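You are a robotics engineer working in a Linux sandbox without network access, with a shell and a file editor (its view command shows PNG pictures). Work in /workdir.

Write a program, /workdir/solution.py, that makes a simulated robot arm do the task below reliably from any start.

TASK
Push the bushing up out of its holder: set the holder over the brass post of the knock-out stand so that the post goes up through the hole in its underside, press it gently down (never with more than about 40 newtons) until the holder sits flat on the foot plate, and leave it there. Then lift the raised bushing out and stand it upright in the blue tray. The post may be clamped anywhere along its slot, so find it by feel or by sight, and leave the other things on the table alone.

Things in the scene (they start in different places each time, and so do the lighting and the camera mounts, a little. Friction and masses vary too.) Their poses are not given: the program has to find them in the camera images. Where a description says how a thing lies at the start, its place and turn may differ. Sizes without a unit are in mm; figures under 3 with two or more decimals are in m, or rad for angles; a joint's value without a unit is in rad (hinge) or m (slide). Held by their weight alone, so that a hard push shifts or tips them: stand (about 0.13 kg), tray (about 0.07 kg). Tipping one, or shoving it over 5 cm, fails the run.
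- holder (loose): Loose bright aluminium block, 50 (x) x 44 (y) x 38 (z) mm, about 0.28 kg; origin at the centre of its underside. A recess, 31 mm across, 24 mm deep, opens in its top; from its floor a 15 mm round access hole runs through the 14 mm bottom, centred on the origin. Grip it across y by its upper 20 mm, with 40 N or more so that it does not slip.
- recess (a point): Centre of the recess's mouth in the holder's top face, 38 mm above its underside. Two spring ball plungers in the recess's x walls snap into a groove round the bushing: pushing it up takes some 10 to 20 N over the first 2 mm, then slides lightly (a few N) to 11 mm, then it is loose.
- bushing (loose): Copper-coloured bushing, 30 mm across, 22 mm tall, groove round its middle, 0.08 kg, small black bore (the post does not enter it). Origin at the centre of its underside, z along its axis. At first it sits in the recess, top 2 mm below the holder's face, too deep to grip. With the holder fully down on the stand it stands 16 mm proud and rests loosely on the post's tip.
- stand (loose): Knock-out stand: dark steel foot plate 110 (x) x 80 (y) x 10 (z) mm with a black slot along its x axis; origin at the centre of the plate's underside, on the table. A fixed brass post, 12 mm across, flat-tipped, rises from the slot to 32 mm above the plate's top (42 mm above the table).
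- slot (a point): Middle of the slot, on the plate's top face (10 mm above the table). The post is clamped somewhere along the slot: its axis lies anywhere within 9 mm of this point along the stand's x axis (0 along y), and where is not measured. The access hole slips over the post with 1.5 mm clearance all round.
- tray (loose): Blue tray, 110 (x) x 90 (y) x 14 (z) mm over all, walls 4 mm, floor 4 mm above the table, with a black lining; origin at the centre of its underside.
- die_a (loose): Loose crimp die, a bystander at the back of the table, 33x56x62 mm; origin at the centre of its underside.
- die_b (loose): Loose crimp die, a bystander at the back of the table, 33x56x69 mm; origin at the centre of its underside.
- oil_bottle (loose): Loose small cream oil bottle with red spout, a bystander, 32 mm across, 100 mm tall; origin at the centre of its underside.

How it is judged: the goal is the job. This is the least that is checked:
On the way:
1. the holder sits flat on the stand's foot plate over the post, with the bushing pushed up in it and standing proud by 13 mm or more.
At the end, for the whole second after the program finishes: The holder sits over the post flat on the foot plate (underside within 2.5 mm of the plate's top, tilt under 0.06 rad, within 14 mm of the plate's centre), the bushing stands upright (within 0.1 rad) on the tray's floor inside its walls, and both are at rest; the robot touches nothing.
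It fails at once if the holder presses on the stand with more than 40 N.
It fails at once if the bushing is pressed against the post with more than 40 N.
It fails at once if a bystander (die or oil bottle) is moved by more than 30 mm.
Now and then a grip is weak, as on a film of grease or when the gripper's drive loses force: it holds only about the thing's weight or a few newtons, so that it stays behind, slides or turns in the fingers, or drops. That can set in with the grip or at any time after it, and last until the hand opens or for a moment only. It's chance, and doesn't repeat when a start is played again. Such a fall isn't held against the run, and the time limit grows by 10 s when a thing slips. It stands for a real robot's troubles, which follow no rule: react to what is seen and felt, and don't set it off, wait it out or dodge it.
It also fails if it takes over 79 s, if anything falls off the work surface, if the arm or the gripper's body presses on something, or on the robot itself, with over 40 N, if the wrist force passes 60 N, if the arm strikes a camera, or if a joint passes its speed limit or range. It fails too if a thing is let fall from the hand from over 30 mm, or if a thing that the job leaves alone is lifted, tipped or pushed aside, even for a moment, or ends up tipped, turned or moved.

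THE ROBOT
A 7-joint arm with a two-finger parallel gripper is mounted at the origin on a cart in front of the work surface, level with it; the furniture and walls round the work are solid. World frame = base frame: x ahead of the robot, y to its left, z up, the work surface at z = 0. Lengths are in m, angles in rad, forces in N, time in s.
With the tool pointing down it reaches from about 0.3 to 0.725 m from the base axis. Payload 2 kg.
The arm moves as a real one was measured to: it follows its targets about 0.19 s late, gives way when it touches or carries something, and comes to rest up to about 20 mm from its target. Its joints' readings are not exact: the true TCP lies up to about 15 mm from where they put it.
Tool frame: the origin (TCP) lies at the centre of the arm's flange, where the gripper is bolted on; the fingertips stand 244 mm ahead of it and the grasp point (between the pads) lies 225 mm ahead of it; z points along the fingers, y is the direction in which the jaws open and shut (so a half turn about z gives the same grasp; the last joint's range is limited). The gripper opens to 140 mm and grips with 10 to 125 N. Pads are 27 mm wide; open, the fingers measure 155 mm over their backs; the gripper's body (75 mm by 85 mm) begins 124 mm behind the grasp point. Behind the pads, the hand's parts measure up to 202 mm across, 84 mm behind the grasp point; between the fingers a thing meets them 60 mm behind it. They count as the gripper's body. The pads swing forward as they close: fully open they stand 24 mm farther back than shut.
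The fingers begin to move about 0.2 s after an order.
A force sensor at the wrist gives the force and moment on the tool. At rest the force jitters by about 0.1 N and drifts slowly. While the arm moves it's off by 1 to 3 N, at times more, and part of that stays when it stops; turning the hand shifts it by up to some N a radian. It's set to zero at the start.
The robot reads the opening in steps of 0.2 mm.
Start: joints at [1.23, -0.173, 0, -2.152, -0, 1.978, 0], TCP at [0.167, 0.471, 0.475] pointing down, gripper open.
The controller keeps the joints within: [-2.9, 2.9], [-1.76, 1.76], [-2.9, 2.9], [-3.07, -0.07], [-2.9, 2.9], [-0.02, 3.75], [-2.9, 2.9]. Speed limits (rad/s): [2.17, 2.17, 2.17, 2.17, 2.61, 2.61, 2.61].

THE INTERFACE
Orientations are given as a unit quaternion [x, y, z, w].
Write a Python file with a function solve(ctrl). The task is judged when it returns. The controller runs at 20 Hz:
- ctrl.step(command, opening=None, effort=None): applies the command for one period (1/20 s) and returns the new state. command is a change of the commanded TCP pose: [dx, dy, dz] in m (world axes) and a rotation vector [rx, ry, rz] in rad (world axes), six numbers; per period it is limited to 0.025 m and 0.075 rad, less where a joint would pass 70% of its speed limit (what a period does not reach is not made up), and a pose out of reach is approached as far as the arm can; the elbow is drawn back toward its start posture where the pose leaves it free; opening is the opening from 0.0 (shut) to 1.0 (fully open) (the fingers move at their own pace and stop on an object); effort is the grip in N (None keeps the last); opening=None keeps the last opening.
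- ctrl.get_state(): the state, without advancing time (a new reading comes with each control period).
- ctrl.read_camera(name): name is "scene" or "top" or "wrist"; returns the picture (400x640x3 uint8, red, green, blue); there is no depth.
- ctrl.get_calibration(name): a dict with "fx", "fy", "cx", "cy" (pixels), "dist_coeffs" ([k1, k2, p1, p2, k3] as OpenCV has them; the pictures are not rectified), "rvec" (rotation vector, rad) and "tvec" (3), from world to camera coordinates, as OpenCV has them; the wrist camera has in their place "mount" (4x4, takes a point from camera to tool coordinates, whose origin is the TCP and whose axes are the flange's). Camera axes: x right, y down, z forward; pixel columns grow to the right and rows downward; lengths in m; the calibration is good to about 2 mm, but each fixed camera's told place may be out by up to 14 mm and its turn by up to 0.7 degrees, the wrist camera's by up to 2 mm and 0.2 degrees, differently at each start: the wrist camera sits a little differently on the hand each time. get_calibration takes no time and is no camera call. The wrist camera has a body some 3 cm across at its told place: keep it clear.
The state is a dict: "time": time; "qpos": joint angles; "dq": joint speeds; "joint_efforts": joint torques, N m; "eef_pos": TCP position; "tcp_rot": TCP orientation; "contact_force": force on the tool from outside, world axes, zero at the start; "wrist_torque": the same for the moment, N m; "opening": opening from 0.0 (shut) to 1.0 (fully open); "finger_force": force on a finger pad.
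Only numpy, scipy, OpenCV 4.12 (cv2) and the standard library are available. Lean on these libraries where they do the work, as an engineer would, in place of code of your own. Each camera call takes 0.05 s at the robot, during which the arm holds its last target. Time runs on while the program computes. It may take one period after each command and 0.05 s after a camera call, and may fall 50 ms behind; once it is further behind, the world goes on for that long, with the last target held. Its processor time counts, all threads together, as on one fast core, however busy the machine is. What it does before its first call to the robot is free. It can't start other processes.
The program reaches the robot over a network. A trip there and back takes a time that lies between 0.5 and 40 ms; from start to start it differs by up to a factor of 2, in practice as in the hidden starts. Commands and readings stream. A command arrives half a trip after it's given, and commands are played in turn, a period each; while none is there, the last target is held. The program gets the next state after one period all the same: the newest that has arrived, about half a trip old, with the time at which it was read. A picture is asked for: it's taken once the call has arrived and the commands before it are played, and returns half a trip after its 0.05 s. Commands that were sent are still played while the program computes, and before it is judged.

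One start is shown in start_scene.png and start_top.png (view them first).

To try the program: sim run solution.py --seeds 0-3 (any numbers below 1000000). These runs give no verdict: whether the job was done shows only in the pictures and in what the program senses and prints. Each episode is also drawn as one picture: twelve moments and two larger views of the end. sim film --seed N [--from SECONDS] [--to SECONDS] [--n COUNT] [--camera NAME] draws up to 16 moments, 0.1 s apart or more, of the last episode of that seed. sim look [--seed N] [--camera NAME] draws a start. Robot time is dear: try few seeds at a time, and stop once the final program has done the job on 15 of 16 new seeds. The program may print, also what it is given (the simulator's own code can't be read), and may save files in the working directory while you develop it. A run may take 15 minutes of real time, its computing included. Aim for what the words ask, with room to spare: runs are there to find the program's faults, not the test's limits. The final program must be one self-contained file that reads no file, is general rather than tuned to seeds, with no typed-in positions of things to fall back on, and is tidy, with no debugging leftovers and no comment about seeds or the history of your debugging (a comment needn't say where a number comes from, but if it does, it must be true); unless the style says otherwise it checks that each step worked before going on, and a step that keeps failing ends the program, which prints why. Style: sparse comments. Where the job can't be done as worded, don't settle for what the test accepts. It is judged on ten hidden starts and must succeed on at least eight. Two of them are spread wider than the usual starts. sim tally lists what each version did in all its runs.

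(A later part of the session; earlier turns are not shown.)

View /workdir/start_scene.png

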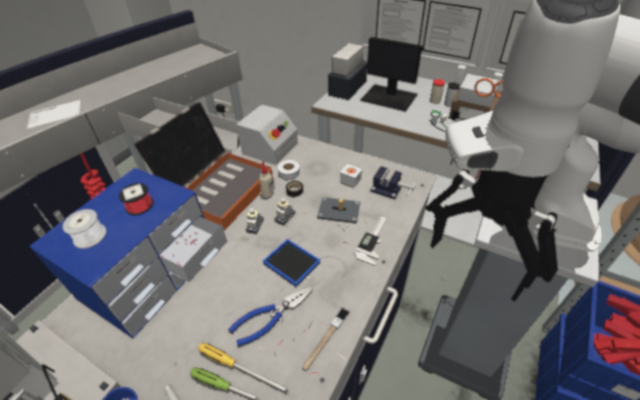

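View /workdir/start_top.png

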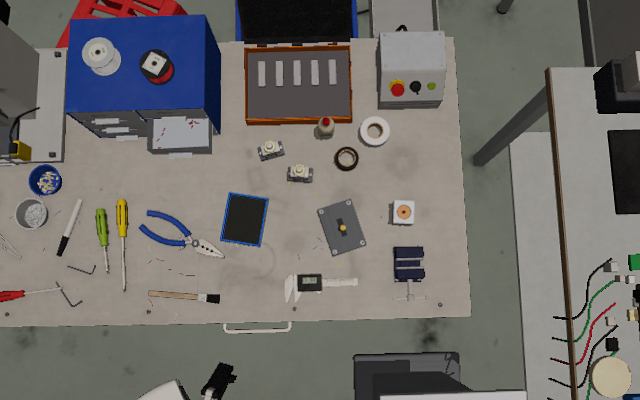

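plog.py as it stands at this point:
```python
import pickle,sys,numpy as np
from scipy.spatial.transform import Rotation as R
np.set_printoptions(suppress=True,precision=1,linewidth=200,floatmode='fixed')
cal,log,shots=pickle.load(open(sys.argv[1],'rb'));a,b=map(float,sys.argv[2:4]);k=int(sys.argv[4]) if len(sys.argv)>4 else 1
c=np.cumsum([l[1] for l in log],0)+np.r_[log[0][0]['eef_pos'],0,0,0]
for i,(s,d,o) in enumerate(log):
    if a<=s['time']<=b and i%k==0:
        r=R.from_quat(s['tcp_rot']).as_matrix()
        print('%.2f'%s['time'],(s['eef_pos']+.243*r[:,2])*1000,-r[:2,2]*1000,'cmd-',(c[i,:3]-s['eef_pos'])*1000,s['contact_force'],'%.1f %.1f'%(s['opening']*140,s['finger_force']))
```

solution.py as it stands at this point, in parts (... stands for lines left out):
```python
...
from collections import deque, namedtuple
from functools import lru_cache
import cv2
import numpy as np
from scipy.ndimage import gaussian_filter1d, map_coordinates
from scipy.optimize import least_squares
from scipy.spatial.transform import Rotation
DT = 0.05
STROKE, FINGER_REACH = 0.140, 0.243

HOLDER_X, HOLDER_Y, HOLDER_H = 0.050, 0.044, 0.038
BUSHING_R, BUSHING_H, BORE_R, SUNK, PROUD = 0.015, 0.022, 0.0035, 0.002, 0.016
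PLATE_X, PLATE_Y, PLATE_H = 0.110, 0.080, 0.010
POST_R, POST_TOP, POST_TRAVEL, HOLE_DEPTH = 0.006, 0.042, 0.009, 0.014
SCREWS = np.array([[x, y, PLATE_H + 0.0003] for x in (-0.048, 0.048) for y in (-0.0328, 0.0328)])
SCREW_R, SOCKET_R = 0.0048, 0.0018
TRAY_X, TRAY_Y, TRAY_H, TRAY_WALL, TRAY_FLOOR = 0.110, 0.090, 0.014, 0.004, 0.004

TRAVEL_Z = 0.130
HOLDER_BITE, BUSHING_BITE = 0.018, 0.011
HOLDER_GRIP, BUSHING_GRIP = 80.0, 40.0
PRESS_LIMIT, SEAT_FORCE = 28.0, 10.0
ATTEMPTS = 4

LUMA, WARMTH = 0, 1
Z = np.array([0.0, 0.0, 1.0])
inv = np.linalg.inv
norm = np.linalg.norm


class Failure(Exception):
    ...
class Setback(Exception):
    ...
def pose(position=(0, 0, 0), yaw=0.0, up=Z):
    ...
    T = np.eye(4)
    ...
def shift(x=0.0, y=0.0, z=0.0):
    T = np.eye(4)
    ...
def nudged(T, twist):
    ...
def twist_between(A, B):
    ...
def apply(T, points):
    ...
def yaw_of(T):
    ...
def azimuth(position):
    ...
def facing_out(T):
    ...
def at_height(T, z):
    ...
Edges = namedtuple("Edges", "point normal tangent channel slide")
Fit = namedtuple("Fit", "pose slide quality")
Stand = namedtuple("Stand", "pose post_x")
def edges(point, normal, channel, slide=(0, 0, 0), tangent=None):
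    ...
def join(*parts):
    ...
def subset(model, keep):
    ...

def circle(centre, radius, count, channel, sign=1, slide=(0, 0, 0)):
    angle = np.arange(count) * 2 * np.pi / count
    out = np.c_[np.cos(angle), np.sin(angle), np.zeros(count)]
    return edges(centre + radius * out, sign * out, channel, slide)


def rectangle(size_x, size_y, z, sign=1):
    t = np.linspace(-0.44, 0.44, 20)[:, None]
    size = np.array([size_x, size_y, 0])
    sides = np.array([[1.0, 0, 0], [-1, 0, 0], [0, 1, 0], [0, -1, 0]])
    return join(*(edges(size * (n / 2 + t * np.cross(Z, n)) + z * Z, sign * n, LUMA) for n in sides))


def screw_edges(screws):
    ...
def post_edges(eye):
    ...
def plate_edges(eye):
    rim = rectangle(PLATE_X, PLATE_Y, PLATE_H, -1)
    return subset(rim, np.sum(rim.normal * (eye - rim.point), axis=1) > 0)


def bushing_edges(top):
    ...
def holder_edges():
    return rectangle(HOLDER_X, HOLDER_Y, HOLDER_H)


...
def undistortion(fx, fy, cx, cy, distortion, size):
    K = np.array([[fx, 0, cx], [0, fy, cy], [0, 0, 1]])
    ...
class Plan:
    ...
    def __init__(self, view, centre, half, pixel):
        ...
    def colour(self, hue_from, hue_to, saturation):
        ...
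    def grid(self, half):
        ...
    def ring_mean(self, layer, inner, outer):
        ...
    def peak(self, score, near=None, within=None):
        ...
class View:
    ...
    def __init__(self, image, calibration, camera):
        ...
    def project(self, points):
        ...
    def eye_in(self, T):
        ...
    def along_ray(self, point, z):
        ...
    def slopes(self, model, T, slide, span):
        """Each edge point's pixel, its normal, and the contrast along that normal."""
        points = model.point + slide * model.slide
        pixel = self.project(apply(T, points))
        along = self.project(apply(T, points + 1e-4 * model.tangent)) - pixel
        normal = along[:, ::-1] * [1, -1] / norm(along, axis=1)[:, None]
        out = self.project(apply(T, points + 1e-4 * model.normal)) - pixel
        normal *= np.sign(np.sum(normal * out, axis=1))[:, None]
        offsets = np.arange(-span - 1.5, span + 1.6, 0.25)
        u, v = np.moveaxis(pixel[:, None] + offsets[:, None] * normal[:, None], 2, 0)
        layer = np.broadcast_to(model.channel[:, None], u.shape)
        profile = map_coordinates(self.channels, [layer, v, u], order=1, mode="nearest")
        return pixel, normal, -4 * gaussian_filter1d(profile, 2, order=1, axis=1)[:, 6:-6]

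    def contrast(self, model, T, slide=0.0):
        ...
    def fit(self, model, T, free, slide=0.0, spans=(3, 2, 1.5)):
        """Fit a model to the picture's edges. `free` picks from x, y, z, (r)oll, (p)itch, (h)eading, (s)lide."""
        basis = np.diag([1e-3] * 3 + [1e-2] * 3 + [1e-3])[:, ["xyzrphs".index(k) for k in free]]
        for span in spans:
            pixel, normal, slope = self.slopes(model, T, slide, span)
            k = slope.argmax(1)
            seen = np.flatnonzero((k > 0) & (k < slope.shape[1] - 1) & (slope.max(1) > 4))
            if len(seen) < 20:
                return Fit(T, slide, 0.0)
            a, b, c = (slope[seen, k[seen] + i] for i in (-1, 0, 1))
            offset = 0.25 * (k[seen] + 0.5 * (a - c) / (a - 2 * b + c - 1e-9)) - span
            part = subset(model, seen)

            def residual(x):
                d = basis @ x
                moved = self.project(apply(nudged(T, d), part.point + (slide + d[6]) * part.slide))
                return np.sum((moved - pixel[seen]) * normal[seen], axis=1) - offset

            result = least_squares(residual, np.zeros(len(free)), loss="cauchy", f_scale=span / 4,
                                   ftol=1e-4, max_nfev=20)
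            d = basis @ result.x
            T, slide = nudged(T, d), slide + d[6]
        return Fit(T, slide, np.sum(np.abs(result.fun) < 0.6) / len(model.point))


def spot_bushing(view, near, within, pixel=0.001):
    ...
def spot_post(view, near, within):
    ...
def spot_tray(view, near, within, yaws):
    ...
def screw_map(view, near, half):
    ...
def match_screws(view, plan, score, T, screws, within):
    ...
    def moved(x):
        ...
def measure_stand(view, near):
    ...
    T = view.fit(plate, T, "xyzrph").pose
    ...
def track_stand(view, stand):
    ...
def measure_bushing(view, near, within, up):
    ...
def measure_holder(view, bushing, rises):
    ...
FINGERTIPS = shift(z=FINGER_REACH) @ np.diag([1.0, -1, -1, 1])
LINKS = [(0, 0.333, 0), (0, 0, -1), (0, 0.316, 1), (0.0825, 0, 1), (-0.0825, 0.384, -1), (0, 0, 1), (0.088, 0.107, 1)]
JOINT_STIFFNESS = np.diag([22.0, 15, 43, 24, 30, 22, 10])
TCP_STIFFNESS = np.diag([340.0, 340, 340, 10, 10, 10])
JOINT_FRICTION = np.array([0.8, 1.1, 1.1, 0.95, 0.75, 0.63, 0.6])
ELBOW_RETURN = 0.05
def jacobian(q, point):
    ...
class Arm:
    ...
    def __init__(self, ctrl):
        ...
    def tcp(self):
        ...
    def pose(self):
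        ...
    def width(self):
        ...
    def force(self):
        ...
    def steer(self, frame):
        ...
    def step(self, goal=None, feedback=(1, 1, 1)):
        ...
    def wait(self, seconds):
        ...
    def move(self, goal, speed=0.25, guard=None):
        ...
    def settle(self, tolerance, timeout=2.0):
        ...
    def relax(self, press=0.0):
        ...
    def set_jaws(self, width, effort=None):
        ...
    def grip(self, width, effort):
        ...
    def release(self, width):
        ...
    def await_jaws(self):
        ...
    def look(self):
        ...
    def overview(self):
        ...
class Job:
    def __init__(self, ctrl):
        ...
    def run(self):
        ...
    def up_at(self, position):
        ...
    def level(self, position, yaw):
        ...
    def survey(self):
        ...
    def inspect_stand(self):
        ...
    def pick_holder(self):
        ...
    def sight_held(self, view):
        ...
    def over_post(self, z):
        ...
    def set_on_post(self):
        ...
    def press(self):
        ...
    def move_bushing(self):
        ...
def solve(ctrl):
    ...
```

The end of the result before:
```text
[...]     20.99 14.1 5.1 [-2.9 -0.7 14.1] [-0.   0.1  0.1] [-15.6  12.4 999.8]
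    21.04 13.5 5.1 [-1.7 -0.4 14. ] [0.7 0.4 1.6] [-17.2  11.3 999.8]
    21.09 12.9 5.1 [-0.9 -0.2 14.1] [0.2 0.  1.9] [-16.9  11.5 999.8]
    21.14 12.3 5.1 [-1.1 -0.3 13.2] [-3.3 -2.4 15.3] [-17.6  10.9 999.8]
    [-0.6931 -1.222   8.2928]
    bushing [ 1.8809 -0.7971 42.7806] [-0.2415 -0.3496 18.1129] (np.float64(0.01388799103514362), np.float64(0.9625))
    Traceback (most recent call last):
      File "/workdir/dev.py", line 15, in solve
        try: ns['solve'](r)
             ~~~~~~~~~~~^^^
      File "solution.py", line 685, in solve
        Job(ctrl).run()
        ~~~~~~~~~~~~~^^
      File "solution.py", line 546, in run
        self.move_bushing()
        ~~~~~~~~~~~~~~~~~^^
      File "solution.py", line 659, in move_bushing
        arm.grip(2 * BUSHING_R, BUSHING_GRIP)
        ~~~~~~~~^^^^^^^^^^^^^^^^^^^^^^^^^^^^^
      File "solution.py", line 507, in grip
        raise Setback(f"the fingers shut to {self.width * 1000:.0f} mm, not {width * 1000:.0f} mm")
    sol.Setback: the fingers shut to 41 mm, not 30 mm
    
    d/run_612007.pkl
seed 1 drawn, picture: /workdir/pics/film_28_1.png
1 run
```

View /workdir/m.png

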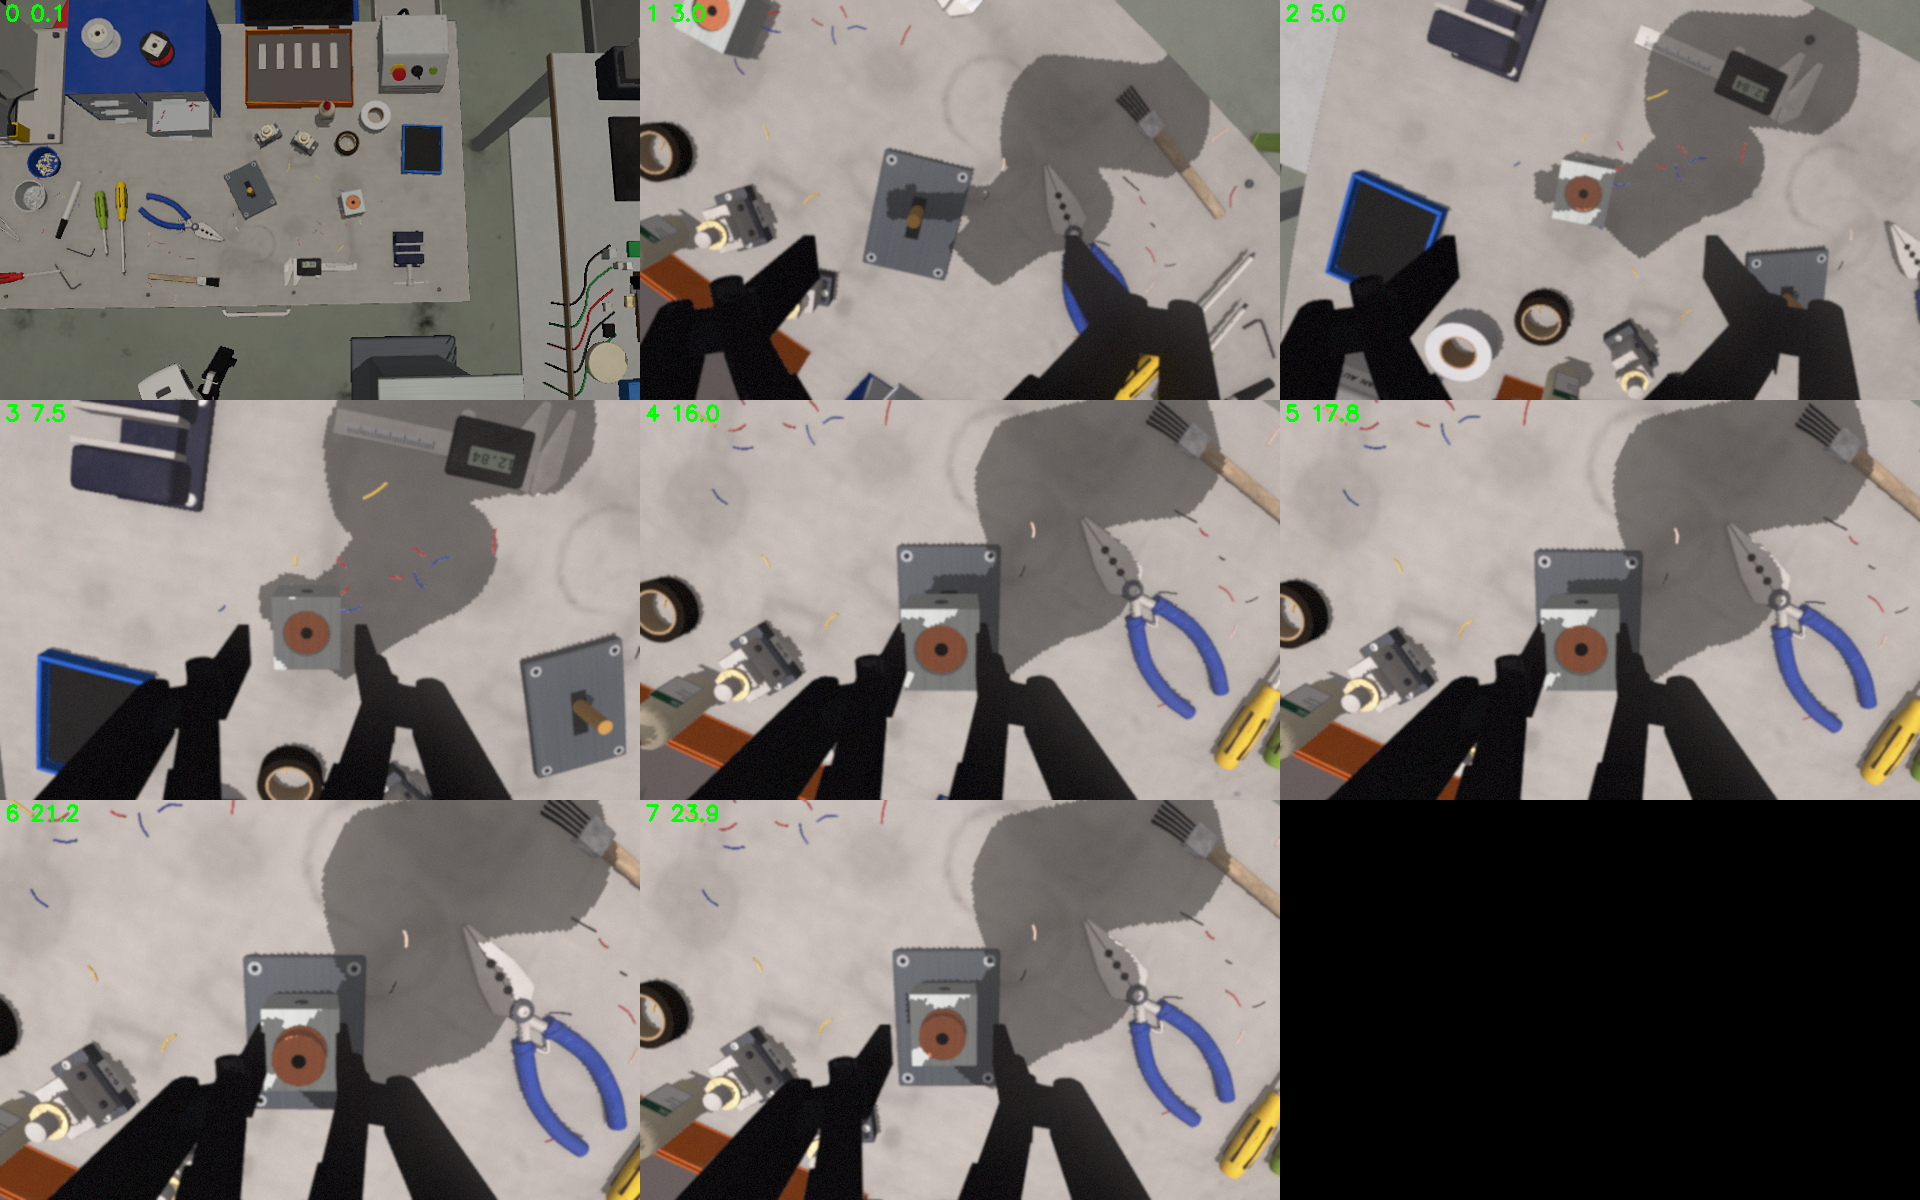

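```bash
cd /workdir; cat > util.py <<'E'
import pickle,cv2,numpy as np
from solution import *
np.set_printoptions(suppress=True,precision=2,linewidth=200)
def views(f):
    cal,log,shots=pickle.load(open(f,'rb'));V=[]
    for n,im,s in shots:
        T=shift(*s['eef_pos']);T[:3,:3]=Rotation.from_quat(s['tcp_rot']).as_matrix()
        c=cal[n];v=View(im,c,T@c['mount'] if n=='wrist' else inv(nudged(np.eye(4), np.r_[c["tvec"], c["rvec"]])));v.hand=T@FINGERTIPS;v.t=s['time'];V.append(v)
    return V
def overlay(v,items,c=None,r=80,k=4):
    uv=[v.project(apply(T,m.point+s*m.slide)) for m,T,s in items]
    c=np.vstack(uv).mean(0) if c is None else np.array(c)
    M=np.array([[k,0,k*(r-c[0])],[0,k,k*(r-c[1])]],float)
    im=cv2.warpAffine(np.uint8(255*(v.rgb.clip(0,255)/255)**.8)[...,::-1].copy(),M,(2*r*k,2*r*k),flags=cv2.INTER_CUBIC)
    for u in np.vstack(uv): cv2.circle(im,tuple(np.int32((M@np.r_[u,1])*16).tolist()),16,(0,255,0),-1,cv2.LINE_AA,4)
    return im
def sheet(ims,n=3):
    while len(ims)%n: ims.append(ims[0]*0)
    cv2.imwrite('m.png',np.vstack([np.hstack(ims[i:i+n]) for i in range(0,len(ims),n)]))
E
cat > a3.py <<'E'
from util import *
V=views('d/run_612007.pkl')
st=measure_stand(V[1],np.array([.57,.43,.04]));print(st.pose[:3,2:].T*1000)
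ims=[]
m=join(holder_edges(),bushing_edges(HOLDER_H))
for i in (4,5,6,7):
    s=track_stand(V[i],st);f=V[i].fit(screw_edges(SCREWS),s.pose,'xyzh');print(i,s.pose[:3,3]*1000,f.pose[:3,3]*1000,f.quality,'hand',apply(inv(s.pose),V[i].hand[:3,3])*1000)
f=V[7].fit(screw_edges(SCREWS),s.pose,'xyzrph');print(f.pose[:3,2:].T*1000)
h=V[3].fit(m,pose([.5442,.2028,.008],.17,st.pose[:3,2]),'xyzh',-SUNK);ims.append(overlay(V[3],[(m,h.pose,-SUNK)]))
for i in (4,5):
    h=V[i].fit(m,V[i].hand@shift(z=-.02),'xyzh',-SUNK);print(apply(inv(V[i].hand),h.pose[:3,3])*1000);ims.append(overlay(V[i],[(m,h.pose,-SUNK)]))
    h=V[i].fit(bushing_edges(HOLDER_H),V[i].hand@shift(z=-.02),'xyz',-SUNK);print(apply(inv(V[i].hand),h.pose[:3,3])*1000)
for i in (6,7):
    s=track_stand(V[i],st);T=s.pose@shift(st.post_x,0,.01)
    h=V[i].fit(holder_edges(),T,'xyzh');print(apply(inv(T),h.pose[:3,3])*1000,h.quality)
    ims.append(overlay(V[i],[(m,T,PROUD),(screw_edges(SCREWS),s.pose,0)]))
sheet(ims)
E
python3 a3.py; python3 plog.py d/run_612007.pkl 24 26 3
```

View /workdir/m.png

```text
[[-21.17   7.12 999.75]
 [584.4  430.47   5.97]]
4 [584.61 430.78   4.28] [584.51 430.87   4.66] 0.5277777777777778 hand [-4.51 -0.18 82.75]
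5 [584.29 431.2    4.41] [584.21 431.32   4.67] 0.5138888888888888 hand [-7.06 -0.12 69.32]
6 [583.5  430.81   4.78] [583.3  430.86   6.07] 0.6597222222222222 hand [-6.09  0.55 34.35]
7 [585.1  431.23   4.84] [584.95 431.31   5.83] 1.0 hand [-6.45  0.79 71.27]
[[-29.73   2.18 999.56]
 [585.15 431.36   5.3 ]]
[ -0.29  -0.62 -21.66]
[  0.83  -0.83 -23.97]
[ -0.34  -0.6  -21.61]
[  0.85  -0.85 -24.02]
[  4.02  -1.26 -10.54] 0.5625
[-1.16  0.01  8.15] 0.9625
24.10 [577.0 429.8  76.1] [-23.1   4.5] cmd- [-0.4 -1.7 -1.5] [-1.2 -0.3 -0.0] 62.0 0.0
24.25 [576.8 429.0  75.5] [-22.2   5.7] cmd- [ 1.4 -1.6 -8.4] [-1.0 -0.2  0.6] 62.0 0.0
24.40 [576.2 428.3  71.6] [-20.4   7.3] cmd- [  2.7  -1.2 -11.6] [-1.2 -0.0  0.1] 62.0 0.0
24.55 [576.6 428.5  64.1] [-20.0   7.6] cmd- [ 6.0  0.8 -7.1] [-0.9 -0.2 -0.1] 62.0 0.0
24.70 [577.0 428.9  57.2] [-19.5   7.9] cmd- [7.7 0.6 2.3] [-1.2  0.4 -0.2] 62.0 0.0
24.85 [577.3 428.8  55.1] [-19.4   8.3] cmd- [ 4.6 -2.2  8.0] [-1.2 -0.3  0.1] 62.0 0.0
25.00 [578.8 428.9  56.2] [-21.7   7.3] cmd- [ 0.8 -1.1  7.5] [-0.9 -0.2  0.2] 62.0 0.0
25.15 [578.8 428.9  56.3] [-21.8   7.2] cmd- [1.8 0.5 5.9] [-1.1 -0.2  0.2] 62.0 0.0
25.30 [578.4 429.5  56.3] [-20.2   5.0] cmd- [3.0 2.8 3.4] [-1.0  0.1  0.2] 62.0 0.0
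25.45 [578.6 430.0  57.2] [-20.8   4.4] cmd- [2.8 3.3 1.8] [-1.0 -0.1 -0.9] 40.6 40.5
```

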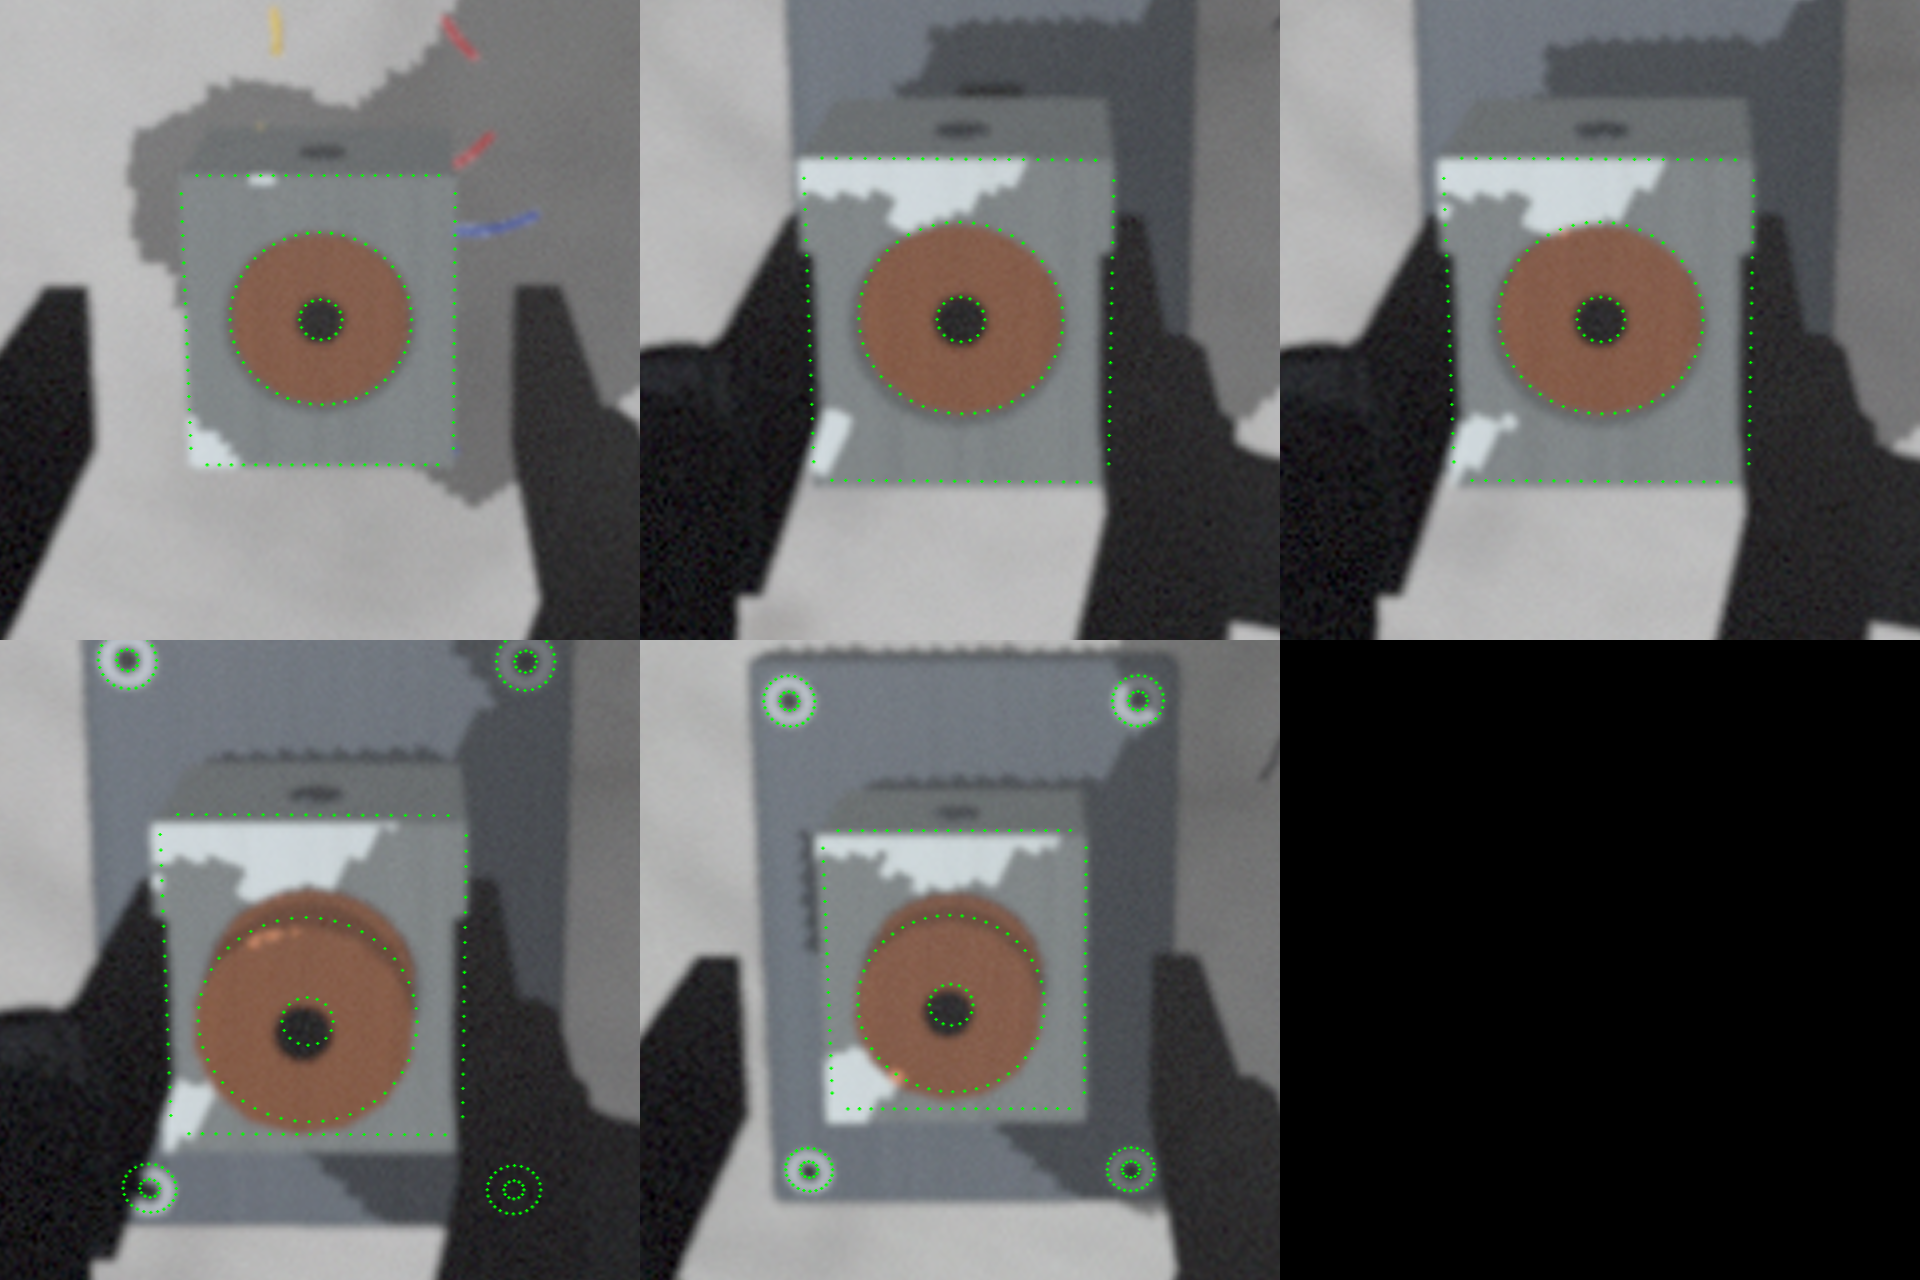

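```bash
cd /workdir; cat > a4.py <<'E'
from util import *
import solution as S
V=views('d/run_612007.pkl')
cal,top,log,shots=pickle.load(open('d/p1.pkl','rb'));pickle.dump((cal,[],[('wrist',i,s) for i,s in shots]),open('d/p1v.pkl','wb'))
W=views('d/p1v.pkl')
def sides(v,T,m):
    px,n,sl=v.slopes(m,T,0,3);o=sl.argmax(1)*.25-3
    mm=np.linalg.norm(v.project(apply(T,m.point+.001*m.normal))-px,axis=1)
    return np.median((o/mm).reshape(-1,20),1)
for gam in (1,2.2):
 for v in V+W:
    l=170*(v.rgb.clip(0)/170)**gam;v.channels=np.stack([l.mean(2),l[...,0]-l[...,2]])
 for sx,sy in ((.048,.0328),(.047,.032),(.0475,.0325)):
  print('gamma',gam,sx,sy)
  sc=np.array([[x, y, PLATE_H + 0.0003] for x in (-sx, sx) for y in (-sy, sy)])
  for name,v,p in (('V1',V[1],[.5844,.4305,.006]),('V7',V[7],[.585,.4313,.0053]),('W0',W[0],[.5855,.428,.003]),('W1',W[1],[.5843,.4293,.005]),('W3',W[3],[.5887,.4313,-.001]),('W4',W[4],[.5874,.4333,.0014])):
    T=pose(p,.432,np.array([-.027,0,1]));T[:3,3]+=(v.eye-T[:3,3])*(1-sx/.048)
    f=v.fit(screw_edges(sc),T,'xyzrph',spans=(2,1.5,1.5));print(name,f.pose[:3,3]*1000,f.pose[:2,2]*1000,round(f.quality,2),'plate out',-sides(v,f.pose,rectangle(.11,.08,.01,-1)))
    if name=='V7':
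        T=f.pose@shift(-.0068,0,.01);print('  holder out',sides(v,T,holder_edges()));b=v.fit(subset(bushing_edges(HOLDER_H+PROUD),np.r_[0:14,35:64]),T,'xyz');print('  bush',apply(inv(T),b.pose[:3,3])*1000)
E
python3 a4.py
```

```text
gamma 1 0.048 0.0328
V1 [584.8  430.64   4.75] [-27.57  -2.6 ] 1.0 plate out [-0.    2.71  0.95  0.46]
V7 [585.15 431.36   5.3 ] [-29.72   2.18] 0.99 plate out [-0.    2.24  0.57  0.49]
  holder out [ 2.25 -1.02  0.17  1.18]
  bush [ 2.18 -0.59 -1.37]
W0 [585.22 428.22   3.72] [-33.23  -5.48] 0.99 plate out [0.27 1.91 1.96 0.13]
W1 [583.98 429.46   5.66] [-26.65  -4.11] 0.98 plate out [-0.    2.26  1.94 -0.2 ]
W3 [588.37 430.69   0.32] [-25.21  12.43] 1.0 plate out [-0.15  3.2  -0.    2.78]
W4 [586.91 432.62   2.4 ] [-24.04   7.93] 1.0 plate out [-0.5  -2.17 -0.2   2.47]
gamma 1 0.047 0.032
V1 [582.24 429.92  12.57] [-21.27   1.3 ] 1.0 plate out [-1.02  1.65 -0.   -0.44]
V7 [582.94 430.82  11.87] [-23.44   6.04] 0.98 plate out [-1.1   1.37 -0.19 -0.39]
  holder out [ 1.38 -1.16 -0.41  0.49]
  bush [ 3.76 -0.96 -7.8 ]
W0 [582.72 428.91  11.78] [-30.24   3.33] 0.99 plate out [-0.93  0.7   0.96 -0.74]
W1 [581.55 430.2   11.97] [-23.98   2.8 ] 0.97 plate out [-1.07  1.11  0.95 -1.02]
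W3 [585.04 426.29   8.79] [-20.15  11.79] 1.0 plate out [-1.17  3.12 -0.97  1.73]
W4 [583.49 428.1    9.07] [-20.12   7.68] 1.0 plate out [-1.47  2.55 -1.15  2.04]
gamma 1 0.0475 0.0325
V1 [583.79 430.37   7.88] [-30.26  -4.57] 1.0 plate out [-0.51  2.44  0.7   0.22]
V7 [584.28 431.15   7.94] [-32.41   0.67] 0.99 plate out [-0.44  2.04  0.28  0.09]
  holder out [ 2.22 -1.35  0.    0.85]
  bush [ 3.2  -0.72 -4.11]
W0 [584.12 428.57   7.25] [-34.42  -8.95] 0.99 plate out [-0.27  1.19  1.57 -0.13]
W1 [582.9  429.81   8.45] [-27.35  -6.64] 0.97 plate out [-0.64  1.69  1.53 -0.41]
W3 [587.03 428.89   3.78] [-27.07  12.61] 1.0 plate out [-0.59  3.16 -0.25  2.29]
W4 [585.52 430.77   5.12] [-25.44   8.16] 1.0 plate out [-0.99 -2.57 -0.58  2.44]
gamma 2.2 0.048 0.0328
V1 [584.89 430.66   4.52] [-29.18  -3.43] 1.0 plate out [0.26 2.71 1.2  0.7 ]
V7 [585.37 431.41   4.76] [-34.29   0.32] 0.94 plate out [0.22 2.25 0.76 0.76]
  holder out [ 2.25 -1.54  0.17  1.04]
  bush [ 0.2  -0.27  4.42]
W0 [585.21 428.23   3.81] [-32.2   -4.76] 0.99 plate out [0.54 1.92 1.99 0.38]
W1 [584.03 429.45   5.54] [-27.63  -3.34] 0.94 plate out [0.22 2.26 1.99 0.1 ]
W3 [588.4  430.74   0.29] [-25.46  11.55] 1.0 plate out [-0.    3.2   0.25  3.02]
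W4 [587.   432.75   2.21] [-25.28   7.28] 0.99 plate out [-0.   -2.18 -0.    2.47]
gamma 2.2 0.047 0.032
V1 [582.3  429.94  12.39] [-22.64   1.06] 1.0 plate out [-0.76  1.99  0.23 -0.22]
V7 [583.34 430.88  10.95] [-31.05   3.13] 0.88 plate out [-0.87  1.65  0.09 -0.19]
  holder out [ 1.65 -1.66 -0.5   0.49]
  bush [ 1.79 -0.63 -1.75]
W0 [582.7  428.93  11.89] [-28.59   4.08] 1.0 plate out [-0.79  0.93  1.19 -0.5 ]
W1 [581.63 430.16  11.68] [-27.61   2.73] 0.89 plate out [-0.85  1.29  1.14 -0.8 ]
W3 [585.06 426.33   8.77] [-20.55  11.03] 1.0 plate out [-1.02  3.12 -0.73  1.97]
W4 [583.69 428.35   8.69] [-21.47   6.41] 0.99 plate out [-1.23  2.56 -0.95  2.26]
gamma 2.2 0.0475 0.0325
V1 [583.88 430.38   7.65] [-31.88  -5.3 ] 1.0 plate out [-0.26  2.67  0.92  0.44]
V7 [584.55 431.21   7.28] [-37.19  -1.9 ] 0.92 plate out [-0.22  2.23  0.57  0.38]
  holder out [ 2.22 -1.86  0.    0.84]
  bush [ 1.2  -0.36  1.81]
W0 [584.11 428.59   7.36] [-33.11  -8.36] 0.99 plate out [-0.13  1.42  1.7  -0.  ]
W1 [582.99 429.8    8.22] [-29.7  -5.6] 0.94 plate out [-0.32  2.05  1.65 -0.21]
W3 [587.06 428.94   3.74] [-27.43  11.77] 1.0 plate out [-0.58  3.16 -0.    2.55]
W4 [585.67 430.97   4.83] [-26.97   7.28] 0.99 plate out [-0.74 -2.58 -0.39  2.44]
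```

```bash
cd /workdir; python3 - <<'E'
s=open('solution.py').read()
s=s.replace("for x in (-0.048, 0.048) for y in (-0.0328, 0.0328)","for x in (-0.047, 0.047) for y in (-0.032, 0.032)")
s=s.replace("SCREW_R, SOCKET_R = 0.0048, 0.0018","SCREW_R, SOCKET_R, PLATE_BEVEL = 0.0047, 0.0017, 0.0009")
s=s.replace("LUMA, WARMTH = 0, 1","LUMA, WARMTH, EITHER = 0, 1, 2")
s=s.replace("def rectangle(size_x, size_y, z, sign=1):","def rectangle(size_x, size_y, z, channel, sign=1):").replace("sign * n, LUMA) for n in sides","sign * n, channel) for n in sides")
s=s.replace("rectangle(PLATE_X, PLATE_Y, PLATE_H, -1)","rectangle(PLATE_X - 2 * PLATE_BEVEL, PLATE_Y - 2 * PLATE_BEVEL, PLATE_H, LUMA, -1)").replace("rectangle(HOLDER_X, HOLDER_Y, HOLDER_H)","rectangle(HOLDER_X, HOLDER_Y, HOLDER_H, EITHER)")
s=s.replace("layer = np.broadcast_to(model.channel[:, None], u.shape)","layer = np.broadcast_to(model.channel[:, None] == WARMTH, u.shape)")
s=s.replace("        return pixel, normal, -4 * gaussian_filter1d(profile, 2, order=1, axis=1)[:, 6:-6]","        slope = -4 * gaussian_filter1d(profile, 2, order=1, axis=1)[:, 6:-6]\n        return pixel, normal, np.where(model.channel[:, None] == EITHER, abs(slope), slope)")
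s=s.replace("apply(nudged(T, d), part.point","apply(T @ nudged(np.eye(4), d), part.point").replace("T, slide = nudged(T, d), slide + d[6]","T, slide = T @ nudged(np.eye(4), d), slide + d[6]")
open('solution.py','w').write(s)
E
cat > a5.py <<'E'
from util import *
import solution as S
V=views('d/run_612007.pkl');W=views('d/p1v.pkl')
def out(v,T,m,s=0):
    px,n,sl=v.slopes(m,T,s,2);o=sl.argmax(1)*.25-2
    return o/np.linalg.norm(v.project(apply(T,m.point+s*m.slide+.001*m.normal))-px,axis=1)
for v in [V[1]]+W[:2]+W[3:6]:
    try: st=measure_stand(v,np.array([.58,.43,.04]))
    except Setback as e: print(e);continue
    e=v.eye_in(st.pose);print(st.pose[:3,3]*1000,st.pose[:2,2]*1000,round(st.post_x*1000,2),np.median(out(v,st.pose,plate_edges(e)).reshape(-1,20),1),np.median(out(v,st.pose,post_edges(e),st.post_x)),np.median(out(v,st.pose,screw_edges(SCREWS))[:96]),np.median(out(v,st.pose,screw_edges(SCREWS))[96:]))
up=np.array([-.024,.006,1])
for v,T in [(V[2],pose([.5439,.2014,.0103],.17,up)),(V[3],pose([.5442,.2028,.008],.17,up)),(W[3],None),(W[4],None),(V[4],V[4].hand@shift(-.002,0,-.018)),(V[5],V[5].hand@shift(-.002,0,-.018))]:
    if T is None: T=measure_holder(v,measure_bushing(v,np.array([.544,.203,.045]),.04,up),[-SUNK]).pose
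    rim=holder_edges()
    if v in V[4:6]: rim=subset(rim,(abs(rim.normal[:,0])>.5)|(rim.point[:,0]<-.015))
    f=v.fit(rim,T,'xyzh');T=f.pose
    b=v.fit(subset(bushing_edges(HOLDER_H-SUNK),slice(48,None)) if 0 else bushing_edges(HOLDER_H-SUNK),T,'xy')
    o=out(v,T,bushing_edges(HOLDER_H-SUNK));bo=rectangle(.05,.044,0,EITHER)
    print(T[:3,3]*1000,apply(inv(v.hand),T[:3,3])*1000,round(f.quality,2),o[:48].reshape(8,6).mean(1),o[48:].reshape(4,4).mean(1),np.median(out(v,T,subset(bo,slice(20,40)))))
E
python3 a5.py
```

```text
[582.05 429.82  13.07] [-19.31   6.74] -6.81 [ 0.25 -0.93 -0.44] -0.21012984875048984 0.0 0.0
[582.74 428.87  11.78] [-32.85   6.34] -6.41 [ 0.   -0.12] 0.0 0.0 0.11650764343854689
the stand and its post do not show clearly
[585.28 426.69   8.06] [-19.76   6.46] -6.89 [0.29 0.  ] -0.22513070015432138 0.0 0.0
[583.88 428.62   8.22] [-21.01   4.26] -6.99 [0.49 0.09] 0.0 0.0 0.0
[583.95 428.78   8.01] [-21.73   4.24] -6.92 [0.49 0.19] -0.1785596469858951 0.0 0.0
[543.91 201.64  11.09] [ -11.3    -4.59 -116.41] 0.94 [-0.18 -0.45 -0.34 -0.27 -0.31 -0.24 -0.52 -0.32] [-0.26 -0.05 -0.1  -0.21] 1.7997402524747401
[543.94 203.1    9.54] [ -0.65   1.48 -48.91] 0.86 [-0.5  -0.47 -0.3  -0.2  -0.11 -0.14 -0.31 -0.38] [-0.21 -0.17 -0.21 -0.25] 0.0
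[544.15 200.43  12.15] [  24.4   -31.07 -139.48] 0.96 [-0.39 -0.3  -0.34 -0.42 -0.45 -0.37 -0.38 -0.32] [0.11 0.17 0.4  0.17] 1.9862613333663472
[543.75 202.07  10.19] [ 26.34 -26.17 -63.85] 0.8 [-0.25 -0.3  -0.15 -0.34 -0.24 -0.23 -0.24 -0.35] [-0.   -0.    0.   -0.05] 0.0
[578.14 428.04  69.46] [ -1.56  -0.56 -17.46] 0.96 [-0.65 -0.32 -0.24 -0.32 -0.34 -0.33 -0.69 -0.76] [-0.11 -0.44 -0.11  0.  ] -0.16707368191561517
[575.73 427.22  56.2 ] [ -1.57  -0.66 -17.39] 1.0 [-0.6  -0.2  -0.12 -0.37 -0.46 -0.45 -0.81 -0.89] [-0.26 -0.55 -0.08  0.07] -0.33400388809385684
```

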